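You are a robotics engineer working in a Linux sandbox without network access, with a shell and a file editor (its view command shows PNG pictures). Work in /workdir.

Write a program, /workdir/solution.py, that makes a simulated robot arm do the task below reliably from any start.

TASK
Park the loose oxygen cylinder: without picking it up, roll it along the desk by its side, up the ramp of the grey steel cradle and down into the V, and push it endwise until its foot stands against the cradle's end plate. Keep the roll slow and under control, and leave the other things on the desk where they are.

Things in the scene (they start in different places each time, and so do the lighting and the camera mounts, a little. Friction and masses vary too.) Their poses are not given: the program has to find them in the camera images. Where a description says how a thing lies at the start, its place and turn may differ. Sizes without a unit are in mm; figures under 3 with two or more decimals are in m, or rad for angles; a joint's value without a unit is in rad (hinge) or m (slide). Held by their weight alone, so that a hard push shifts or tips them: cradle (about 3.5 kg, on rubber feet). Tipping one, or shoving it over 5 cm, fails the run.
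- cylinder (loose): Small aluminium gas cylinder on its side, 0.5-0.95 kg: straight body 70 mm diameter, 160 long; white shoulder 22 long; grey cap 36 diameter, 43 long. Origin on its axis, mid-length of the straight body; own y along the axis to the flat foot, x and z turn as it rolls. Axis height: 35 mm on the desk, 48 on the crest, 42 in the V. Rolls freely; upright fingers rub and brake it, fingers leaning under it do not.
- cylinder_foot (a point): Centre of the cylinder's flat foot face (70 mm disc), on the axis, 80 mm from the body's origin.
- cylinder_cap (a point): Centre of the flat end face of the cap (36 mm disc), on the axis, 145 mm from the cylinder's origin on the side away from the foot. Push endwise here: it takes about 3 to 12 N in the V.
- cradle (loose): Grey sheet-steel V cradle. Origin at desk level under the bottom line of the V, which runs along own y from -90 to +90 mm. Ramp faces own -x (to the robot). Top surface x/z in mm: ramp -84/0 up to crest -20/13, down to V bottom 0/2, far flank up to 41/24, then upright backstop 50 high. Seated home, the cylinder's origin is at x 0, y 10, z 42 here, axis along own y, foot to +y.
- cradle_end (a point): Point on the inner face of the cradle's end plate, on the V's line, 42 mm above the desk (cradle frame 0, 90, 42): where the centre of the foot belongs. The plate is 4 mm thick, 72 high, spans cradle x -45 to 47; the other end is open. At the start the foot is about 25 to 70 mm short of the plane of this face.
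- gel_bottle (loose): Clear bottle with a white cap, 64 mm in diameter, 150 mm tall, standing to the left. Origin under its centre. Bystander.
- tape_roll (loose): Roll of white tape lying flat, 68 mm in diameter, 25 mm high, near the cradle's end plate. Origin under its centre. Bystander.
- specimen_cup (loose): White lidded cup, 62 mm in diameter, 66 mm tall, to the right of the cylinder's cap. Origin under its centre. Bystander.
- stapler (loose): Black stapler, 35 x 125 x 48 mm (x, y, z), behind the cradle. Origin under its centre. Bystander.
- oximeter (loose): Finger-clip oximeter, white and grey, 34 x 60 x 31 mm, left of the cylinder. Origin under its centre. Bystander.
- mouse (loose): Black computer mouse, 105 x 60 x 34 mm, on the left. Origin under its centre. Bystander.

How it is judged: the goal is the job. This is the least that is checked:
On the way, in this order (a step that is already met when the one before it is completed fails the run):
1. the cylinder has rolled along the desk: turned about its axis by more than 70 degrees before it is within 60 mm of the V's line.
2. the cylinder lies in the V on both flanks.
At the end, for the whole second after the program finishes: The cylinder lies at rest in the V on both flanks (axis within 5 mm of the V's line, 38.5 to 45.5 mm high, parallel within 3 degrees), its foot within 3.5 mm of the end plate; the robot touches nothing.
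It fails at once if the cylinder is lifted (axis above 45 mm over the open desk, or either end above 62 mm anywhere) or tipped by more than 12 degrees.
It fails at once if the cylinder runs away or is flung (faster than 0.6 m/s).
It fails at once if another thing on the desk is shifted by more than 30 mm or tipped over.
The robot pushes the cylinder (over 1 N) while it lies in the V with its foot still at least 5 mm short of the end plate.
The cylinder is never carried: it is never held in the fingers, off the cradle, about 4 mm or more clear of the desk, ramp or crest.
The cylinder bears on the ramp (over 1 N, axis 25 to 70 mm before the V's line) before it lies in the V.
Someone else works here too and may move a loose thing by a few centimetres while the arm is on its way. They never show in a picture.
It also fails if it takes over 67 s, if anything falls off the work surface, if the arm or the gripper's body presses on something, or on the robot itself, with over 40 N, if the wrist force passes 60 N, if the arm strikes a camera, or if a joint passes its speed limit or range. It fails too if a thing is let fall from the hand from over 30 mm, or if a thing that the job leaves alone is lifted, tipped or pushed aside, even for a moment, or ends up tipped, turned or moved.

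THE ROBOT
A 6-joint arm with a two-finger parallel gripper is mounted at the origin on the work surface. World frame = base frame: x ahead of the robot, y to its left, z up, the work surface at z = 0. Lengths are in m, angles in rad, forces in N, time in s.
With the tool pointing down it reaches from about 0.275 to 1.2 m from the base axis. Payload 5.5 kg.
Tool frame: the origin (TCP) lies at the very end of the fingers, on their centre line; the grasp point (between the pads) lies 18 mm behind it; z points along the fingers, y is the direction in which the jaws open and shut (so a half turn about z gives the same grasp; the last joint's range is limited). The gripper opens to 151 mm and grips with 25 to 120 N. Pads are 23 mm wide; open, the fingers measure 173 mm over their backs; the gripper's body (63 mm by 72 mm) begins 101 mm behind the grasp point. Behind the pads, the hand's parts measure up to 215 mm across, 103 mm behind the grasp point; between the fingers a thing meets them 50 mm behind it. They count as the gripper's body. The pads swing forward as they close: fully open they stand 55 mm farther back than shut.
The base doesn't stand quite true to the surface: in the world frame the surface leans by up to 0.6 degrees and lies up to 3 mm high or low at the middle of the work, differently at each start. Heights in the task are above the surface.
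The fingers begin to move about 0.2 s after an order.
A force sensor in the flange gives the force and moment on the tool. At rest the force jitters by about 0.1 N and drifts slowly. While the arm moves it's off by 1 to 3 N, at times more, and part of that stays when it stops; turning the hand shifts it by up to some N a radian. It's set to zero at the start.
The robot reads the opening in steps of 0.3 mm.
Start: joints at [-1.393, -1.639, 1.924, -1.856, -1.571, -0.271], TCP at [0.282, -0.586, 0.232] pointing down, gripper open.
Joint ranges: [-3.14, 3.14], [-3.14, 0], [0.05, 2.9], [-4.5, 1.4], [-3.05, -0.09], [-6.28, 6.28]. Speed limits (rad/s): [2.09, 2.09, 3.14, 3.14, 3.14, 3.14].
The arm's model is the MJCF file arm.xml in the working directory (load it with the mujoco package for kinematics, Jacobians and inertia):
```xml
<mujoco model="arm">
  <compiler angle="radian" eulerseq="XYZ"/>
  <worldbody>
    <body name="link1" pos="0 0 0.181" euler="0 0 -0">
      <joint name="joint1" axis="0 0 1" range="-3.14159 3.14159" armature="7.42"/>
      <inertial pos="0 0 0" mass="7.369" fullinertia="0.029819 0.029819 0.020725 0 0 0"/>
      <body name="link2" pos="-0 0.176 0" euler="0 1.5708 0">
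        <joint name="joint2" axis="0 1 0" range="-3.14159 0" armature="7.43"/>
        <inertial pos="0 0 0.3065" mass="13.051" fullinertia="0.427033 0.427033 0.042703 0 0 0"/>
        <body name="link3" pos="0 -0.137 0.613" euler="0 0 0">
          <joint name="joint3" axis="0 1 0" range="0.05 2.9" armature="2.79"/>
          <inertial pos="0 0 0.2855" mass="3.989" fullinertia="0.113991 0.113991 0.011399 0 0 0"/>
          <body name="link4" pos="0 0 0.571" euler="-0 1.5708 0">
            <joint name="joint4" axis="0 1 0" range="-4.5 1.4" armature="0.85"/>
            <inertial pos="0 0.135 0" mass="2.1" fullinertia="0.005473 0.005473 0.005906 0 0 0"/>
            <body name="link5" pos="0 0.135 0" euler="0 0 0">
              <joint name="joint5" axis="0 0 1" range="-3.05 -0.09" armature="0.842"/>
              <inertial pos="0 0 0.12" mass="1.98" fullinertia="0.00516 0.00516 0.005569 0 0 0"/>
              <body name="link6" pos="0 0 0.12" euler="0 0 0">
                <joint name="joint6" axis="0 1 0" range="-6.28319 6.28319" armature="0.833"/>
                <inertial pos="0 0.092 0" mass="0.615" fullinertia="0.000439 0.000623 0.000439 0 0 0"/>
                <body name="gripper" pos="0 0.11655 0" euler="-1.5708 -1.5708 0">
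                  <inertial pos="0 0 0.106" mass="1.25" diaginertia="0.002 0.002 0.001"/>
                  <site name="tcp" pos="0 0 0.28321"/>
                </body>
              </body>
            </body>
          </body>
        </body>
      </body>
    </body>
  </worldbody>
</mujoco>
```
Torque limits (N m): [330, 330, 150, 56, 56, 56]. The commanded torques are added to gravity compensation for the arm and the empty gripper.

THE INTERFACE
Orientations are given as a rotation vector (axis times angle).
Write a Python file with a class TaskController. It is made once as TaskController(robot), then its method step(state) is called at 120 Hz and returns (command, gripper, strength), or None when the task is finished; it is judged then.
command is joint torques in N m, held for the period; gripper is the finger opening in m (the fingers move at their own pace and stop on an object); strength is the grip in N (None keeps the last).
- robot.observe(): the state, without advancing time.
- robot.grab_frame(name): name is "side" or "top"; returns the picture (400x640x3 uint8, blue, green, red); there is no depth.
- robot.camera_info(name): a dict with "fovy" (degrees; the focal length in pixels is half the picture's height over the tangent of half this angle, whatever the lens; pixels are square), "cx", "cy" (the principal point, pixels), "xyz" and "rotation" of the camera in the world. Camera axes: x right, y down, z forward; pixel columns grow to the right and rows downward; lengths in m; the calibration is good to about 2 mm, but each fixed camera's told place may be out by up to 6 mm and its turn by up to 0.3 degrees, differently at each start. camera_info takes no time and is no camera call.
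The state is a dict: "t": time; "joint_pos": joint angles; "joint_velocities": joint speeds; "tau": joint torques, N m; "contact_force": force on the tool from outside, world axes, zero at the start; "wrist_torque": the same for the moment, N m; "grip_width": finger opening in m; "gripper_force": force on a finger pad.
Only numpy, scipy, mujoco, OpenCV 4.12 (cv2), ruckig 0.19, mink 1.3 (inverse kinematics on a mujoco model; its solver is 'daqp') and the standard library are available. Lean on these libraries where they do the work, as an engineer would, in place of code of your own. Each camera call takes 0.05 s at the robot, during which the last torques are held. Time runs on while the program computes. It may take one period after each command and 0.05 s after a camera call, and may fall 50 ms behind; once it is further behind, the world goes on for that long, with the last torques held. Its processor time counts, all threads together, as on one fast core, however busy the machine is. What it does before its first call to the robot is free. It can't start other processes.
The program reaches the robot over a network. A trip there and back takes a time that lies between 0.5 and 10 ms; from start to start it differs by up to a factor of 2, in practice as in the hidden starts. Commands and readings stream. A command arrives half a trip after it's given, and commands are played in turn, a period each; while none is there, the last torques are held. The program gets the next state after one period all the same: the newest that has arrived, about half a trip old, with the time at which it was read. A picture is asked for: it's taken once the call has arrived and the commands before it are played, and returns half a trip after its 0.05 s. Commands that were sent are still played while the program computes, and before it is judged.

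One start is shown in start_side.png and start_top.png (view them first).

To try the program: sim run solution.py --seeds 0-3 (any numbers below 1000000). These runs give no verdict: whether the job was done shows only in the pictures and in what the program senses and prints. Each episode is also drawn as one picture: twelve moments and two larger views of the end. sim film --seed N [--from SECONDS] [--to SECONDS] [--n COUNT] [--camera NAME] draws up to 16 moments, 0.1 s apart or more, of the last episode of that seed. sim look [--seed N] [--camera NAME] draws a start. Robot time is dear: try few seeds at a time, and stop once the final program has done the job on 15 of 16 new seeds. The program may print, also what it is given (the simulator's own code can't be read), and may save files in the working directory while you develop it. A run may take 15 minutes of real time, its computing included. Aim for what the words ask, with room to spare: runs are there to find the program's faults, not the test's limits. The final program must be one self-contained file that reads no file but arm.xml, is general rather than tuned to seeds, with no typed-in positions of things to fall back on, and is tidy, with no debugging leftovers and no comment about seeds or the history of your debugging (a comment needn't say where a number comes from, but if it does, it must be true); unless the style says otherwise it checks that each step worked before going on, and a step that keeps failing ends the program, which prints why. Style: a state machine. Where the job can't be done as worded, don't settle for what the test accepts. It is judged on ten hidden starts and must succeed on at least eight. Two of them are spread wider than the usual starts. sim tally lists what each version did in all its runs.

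View /workdir/start_side.png

View /workdir/start_top.png

```bash
cd /workdir; ls -la; cat arm.xml | head -5; sim --help; sim run --help; sim look --help; sim film --help; nproc; python -V
```

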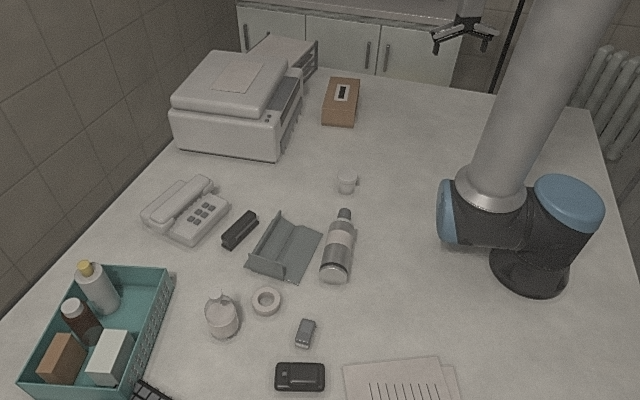

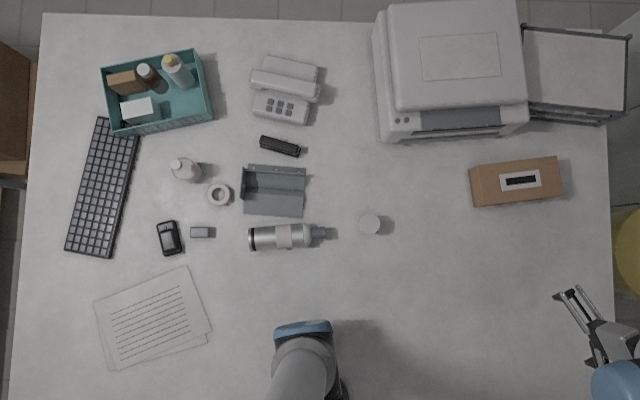

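```text
total 692
drwxr-xr-x  3 agent agent   4096 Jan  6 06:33 .
drwxr-xr-x 23 root  root    4096 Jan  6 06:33 ..
-rw-r--r--  1 agent agent   1917 Jan  1  1970 arm.xml
drwxr-xr-x  2 agent agent   4096 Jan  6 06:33 pics
-rw-r--r--  1 agent agent 374541 Jan  1  1970 start_side.png
-rw-r--r--  1 agent agent 313455 Jan  1  1970 start_top.png
<mujoco model="arm">
  <compiler angle="radian" eulerseq="XYZ"/>
  <worldbody>
    <body name="link1" pos="0 0 0.181" euler="0 0 -0">
      <joint name="joint1" axis="0 0 1" range="-3.14159 3.14159" armature="7.42"/>
usage: sim [-h] {run,look,film,tally} ...

positional arguments:
  {run,look,film,tally}

options:
  -h, --help            show this help message and exit
usage: sim run [-h] [--seeds SEEDS] [--film] program

positional arguments:
  program

options:
  -h, --help     show this help message and exit
  --seeds SEEDS
  --film
usage: sim look [-h] [--seed SEED] [--camera CAMERA]

options:
  -h, --help       show this help message and exit
  --seed SEED
  --camera CAMERA
usage: sim film [-h] [--seed SEED] [--from START] [--to STOP] [--n N]
                [--camera CAMERA]

options:
  -h, --help       show this help message and exit
  --seed SEED
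  --from START
  --to STOP
  --n N
  --camera CAMERA
4
Python 3.13.15
```

```bash
cd /workdir; mkdir -p data; cat > grab.py <<'E'
import numpy as np, pickle, time, os
class TaskController:
    def __init__(s, robot):
        s.r=robot
        d={}
        for n in ('top','side'):
            d[n]=[robot.grab_frame(n) for _ in range(4)]
            d[n+'_info']=robot.camera_info(n)
            print(n,d[n+'_info'])
        d['state']=robot.observe()
        print(d['state'])
        k=len(os.listdir('/workdir/data'))
        pickle.dump(d,open(f'/workdir/data/{k}.pkl','wb'))
    def step(s,st): return None
E
time sim run grab.py --seeds 0-0; sim look --seed 1; ls pics data
```

```text
seed 0: ran (1.73 s)
  peaks (forces smoothed over 0.04 s; joint_speed as a share of its limit): {'wrist_N': 0.48, 'joint_speed': 0.0}
  printed:
    top {'fovy': 52.93592183889707, 'cx': 321.64261930006444, 'cy': 202.15089734229716, 'xyz': array([0.4793317 , 0.0014929 , 1.21343983]), 'rotation': array([-2.19306698,  2.16934729, -0.07152956])}
    side {'fovy': 52.07717111896866, 'cx': 313.69532563543993, 'cy': 201.24149034255402, 'xyz': array([0.31956361, 0.76823699, 0.9030819 ]), 'rotation': array([-0.4278891 ,  2.78240777, -1.10610644])}
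    {'t': 0.4333, 'joint_pos': array([-1.39298117, -1.6383097 ,  1.92513849, -1.85602188, -1.57075647,
           -0.27098334]), 'joint_velocities': array([-0.00053561, -0.00053311, -0.00160159, -0.00069929, -0.00244303,
           -0.00139079]), 'tau': array([-2.06215973e-01, -4.00220417e+01, -4.72585561e+01, -4.56729903e+00,
            1.81714509e-02, -2.41522787e-02]), 'contact_force': array([-0.10688211, -0.1000333 , -0.02832908]), 'wrist_torque': array([-0.00276127,  0.00133671, -0.00380386]), 'gripper_force': 0.0, 'grip_width': 0.150876}
1 run
picture: /workdir/pics/look_1.png
data:
0.pkl

pics:
look_1.png

real	0m5.854s
user	0m0.047s
sys	0m0.008s
```

```bash
cd /workdir; sed -i "s/print(d\['state'\])/pass/" grab.py; sim run grab.py --seeds 1-11 | grep -E "seed|top|side"; cat > v.py <<'E'
import pickle,cv2,numpy as np
for cam,box in (('top',(190,110,430,300)),('side',(190,150,430,340))):
    ims=[]
    for k in range(12):
        d=pickle.load(open(f'data/{k}.pkl','rb'))
        im=np.mean(d[cam],0).astype(np.uint8)[box[1]:box[3],box[0]:box[2]]
        ims.append(cv2.resize(im,None,fx=2,fy=2,interpolation=cv2.INTER_CUBIC))
    cv2.imwrite(f'pics/all_{cam}.png',np.vstack([np.hstack(ims[i:i+4]) for i in (0,4,8)]))
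d=pickle.load(open(f'data/0.pkl','rb'))
a=np.mean(d['top'],0).astype(np.uint8)[140:270,210:370];b=np.mean(d['side'],0).astype(np.uint8)[180:310,220:380]
cv2.imwrite('pics/z.png',cv2.resize(np.hstack([a,b]),None,fx=6,fy=6,interpolation=cv2.INTER_CUBIC))
print(np.std(np.array(d['top'],float),0).mean())
E
python v.py
```

View /workdir/pics/all_top.png

View /workdir/pics/all_side.png

View /workdir/pics/z.png

```text
seed 1: ran (1.72 s)
    top {'fovy': 52.93592183889707, 'cx': 321.64261930006444, 'cy': 202.15089734229716, 'xyz': array([0.48835582, 0.02957587, 1.19321136]), 'rotation': array([-2.21620615,  2.18237326, -0.10110792])}
    side {'fovy': 52.07717111896866, 'cx': 313.69532563543993, 'cy': 201.24149034255402, 'xyz': array([0.34327579, 0.77117522, 0.89327972]), 'rotation': array([-0.3868194 ,  2.80533894, -1.12555793])}
seed 2: ran (1.73 s)
    top {'fovy': 52.93592183889707, 'cx': 321.64261930006444, 'cy': 202.15089734229716, 'xyz': array([ 0.47419233, -0.00801734,  1.19305817]), 'rotation': array([-2.16866526,  2.16626321, -0.03483949])}
    side {'fovy': 52.07717111896866, 'cx': 313.69532563543993, 'cy': 201.24149034255402, 'xyz': array([0.31929508, 0.775337  , 0.90437548]), 'rotation': array([-0.45499482,  2.77928082, -1.11558295])}
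seed 3: ran (1.72 s)
    top {'fovy': 52.93592183889707, 'cx': 321.64261930006444, 'cy': 202.15089734229716, 'xyz': array([ 0.49355002, -0.00807204,  1.22283542]), 'rotation': array([-2.21013025,  2.17964052, -0.03385085])}
    side {'fovy': 52.07717111896866, 'cx': 313.69532563543993, 'cy': 201.24149034255402, 'xyz': array([0.32725258, 0.78059366, 0.88806252]), 'rotation': array([-0.41041352,  2.79659342, -1.09978294])}
seed 4: ran (1.72 s)
    top {'fovy': 52.93592183889707, 'cx': 321.64261930006444, 'cy': 202.15089734229716, 'xyz': array([0.50107902, 0.00315162, 1.21917321]), 'rotation': array([-2.15814992,  2.22009917, -0.0719527 ])}
    side {'fovy': 52.07717111896866, 'cx': 313.69532563543993, 'cy': 201.24149034255402, 'xyz': array([0.31870065, 0.78235002, 0.89485506]), 'rotation': array([-0.44666607,  2.76858534, -1.11541561])}
seed 5: ran (1.72 s)
    top {'fovy': 52.93592183889707, 'cx': 321.64261930006444, 'cy': 202.15089734229716, 'xyz': array([ 0.48258811, -0.00182348,  1.22288219]), 'rotation': array([-2.18101481,  2.19628273, -0.06520316])}
    side {'fovy': 52.07717111896866, 'cx': 313.69532563543993, 'cy': 201.24149034255402, 'xyz': array([0.32516839, 0.76235874, 0.91595632]), 'rotation': array([-0.37740611,  2.80421441, -1.083831  ])}
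seed 6: ran (1.72 s)
    top {'fovy': 52.93592183889707, 'cx': 321.64261930006444, 'cy': 202.15089734229716, 'xyz': array([0.48262408, 0.01079966, 1.19388573]), 'rotation': array([-2.2045822 ,  2.16307572, -0.1012824 ])}
    side {'fovy': 52.07717111896866, 'cx': 313.69532563543993, 'cy': 201.24149034255402, 'xyz': array([0.32724591, 0.7954321 , 0.88817419]), 'rotation': array([-0.43141151,  2.78474233, -1.11481581])}
seed 7: ran (1.73 s)
    top {'fovy': 52.93592183889707, 'cx': 321.64261930006444, 'cy': 202.15089734229716, 'xyz': array([ 0.45912448, -0.00137337,  1.20140519]), 'rotation': array([-2.19189588,  2.13148482, -0.07573467])}
    side {'fovy': 52.07717111896866, 'cx': 313.69532563543993, 'cy': 201.24149034255402, 'xyz': array([0.30859065, 0.760691  , 0.89559515]), 'rotation': array([-0.39477432,  2.78461502, -1.07800493])}
seed 8: ran (1.72 s)
    top {'fovy': 52.93592183889707, 'cx': 321.64261930006444, 'cy': 202.15089734229716, 'xyz': array([0.48307245, 0.02328973, 1.22640075]), 'rotation': array([-2.213715  ,  2.16795596, -0.08470211])}
    side {'fovy': 52.07717111896866, 'cx': 313.69532563543993, 'cy': 201.24149034255402, 'xyz': array([0.34890627, 0.79151335, 0.88997433]), 'rotation': array([-0.44610739,  2.7868434 , -1.14268622])}
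seed 9: ran (1.72 s)
    top {'fovy': 52.93592183889707, 'cx': 321.64261930006444, 'cy': 202.15089734229716, 'xyz': array([0.50134713, 0.00744475, 1.20932665]), 'rotation': array([-2.19866937,  2.16227708, -0.05889878])}
    side {'fovy': 52.07717111896866, 'cx': 313.69532563543993, 'cy': 201.24149034255402, 'xyz': array([0.31764573, 0.79737968, 0.8925683 ]), 'rotation': array([-0.47385041,  2.77701898, -1.11267649])}
seed 10: ran (1.73 s)
    top {'fovy': 52.93592183889707, 'cx': 321.64261930006444, 'cy': 202.15089734229716, 'xyz': array([ 0.48308319, -0.0033869 ,  1.21555197]), 'rotation': array([-2.13530968,  2.20267146, -0.03633711])}
    side {'fovy': 52.07717111896866, 'cx': 313.69532563543993, 'cy': 201.24149034255402, 'xyz': array([0.33617607, 0.79313309, 0.89513789]), 'rotation': array([-0.47666402,  2.77836714, -1.14014984])}
seed 11: ran (1.73 s)
    top {'fovy': 52.93592183889707, 'cx': 321.64261930006444, 'cy': 202.15089734229716, 'xyz': array([0.487056  , 0.01245515, 1.22607277]), 'rotation': array([-2.19183471,  2.19579108, -0.03736869])}
    side {'fovy': 52.07717111896866, 'cx': 313.69532563543993, 'cy': 201.24149034255402, 'xyz': array([0.33276932, 0.76046726, 0.89565311]), 'rotation': array([-0.39715776,  2.76985196, -1.12102972])}
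1.1447919448452863
```

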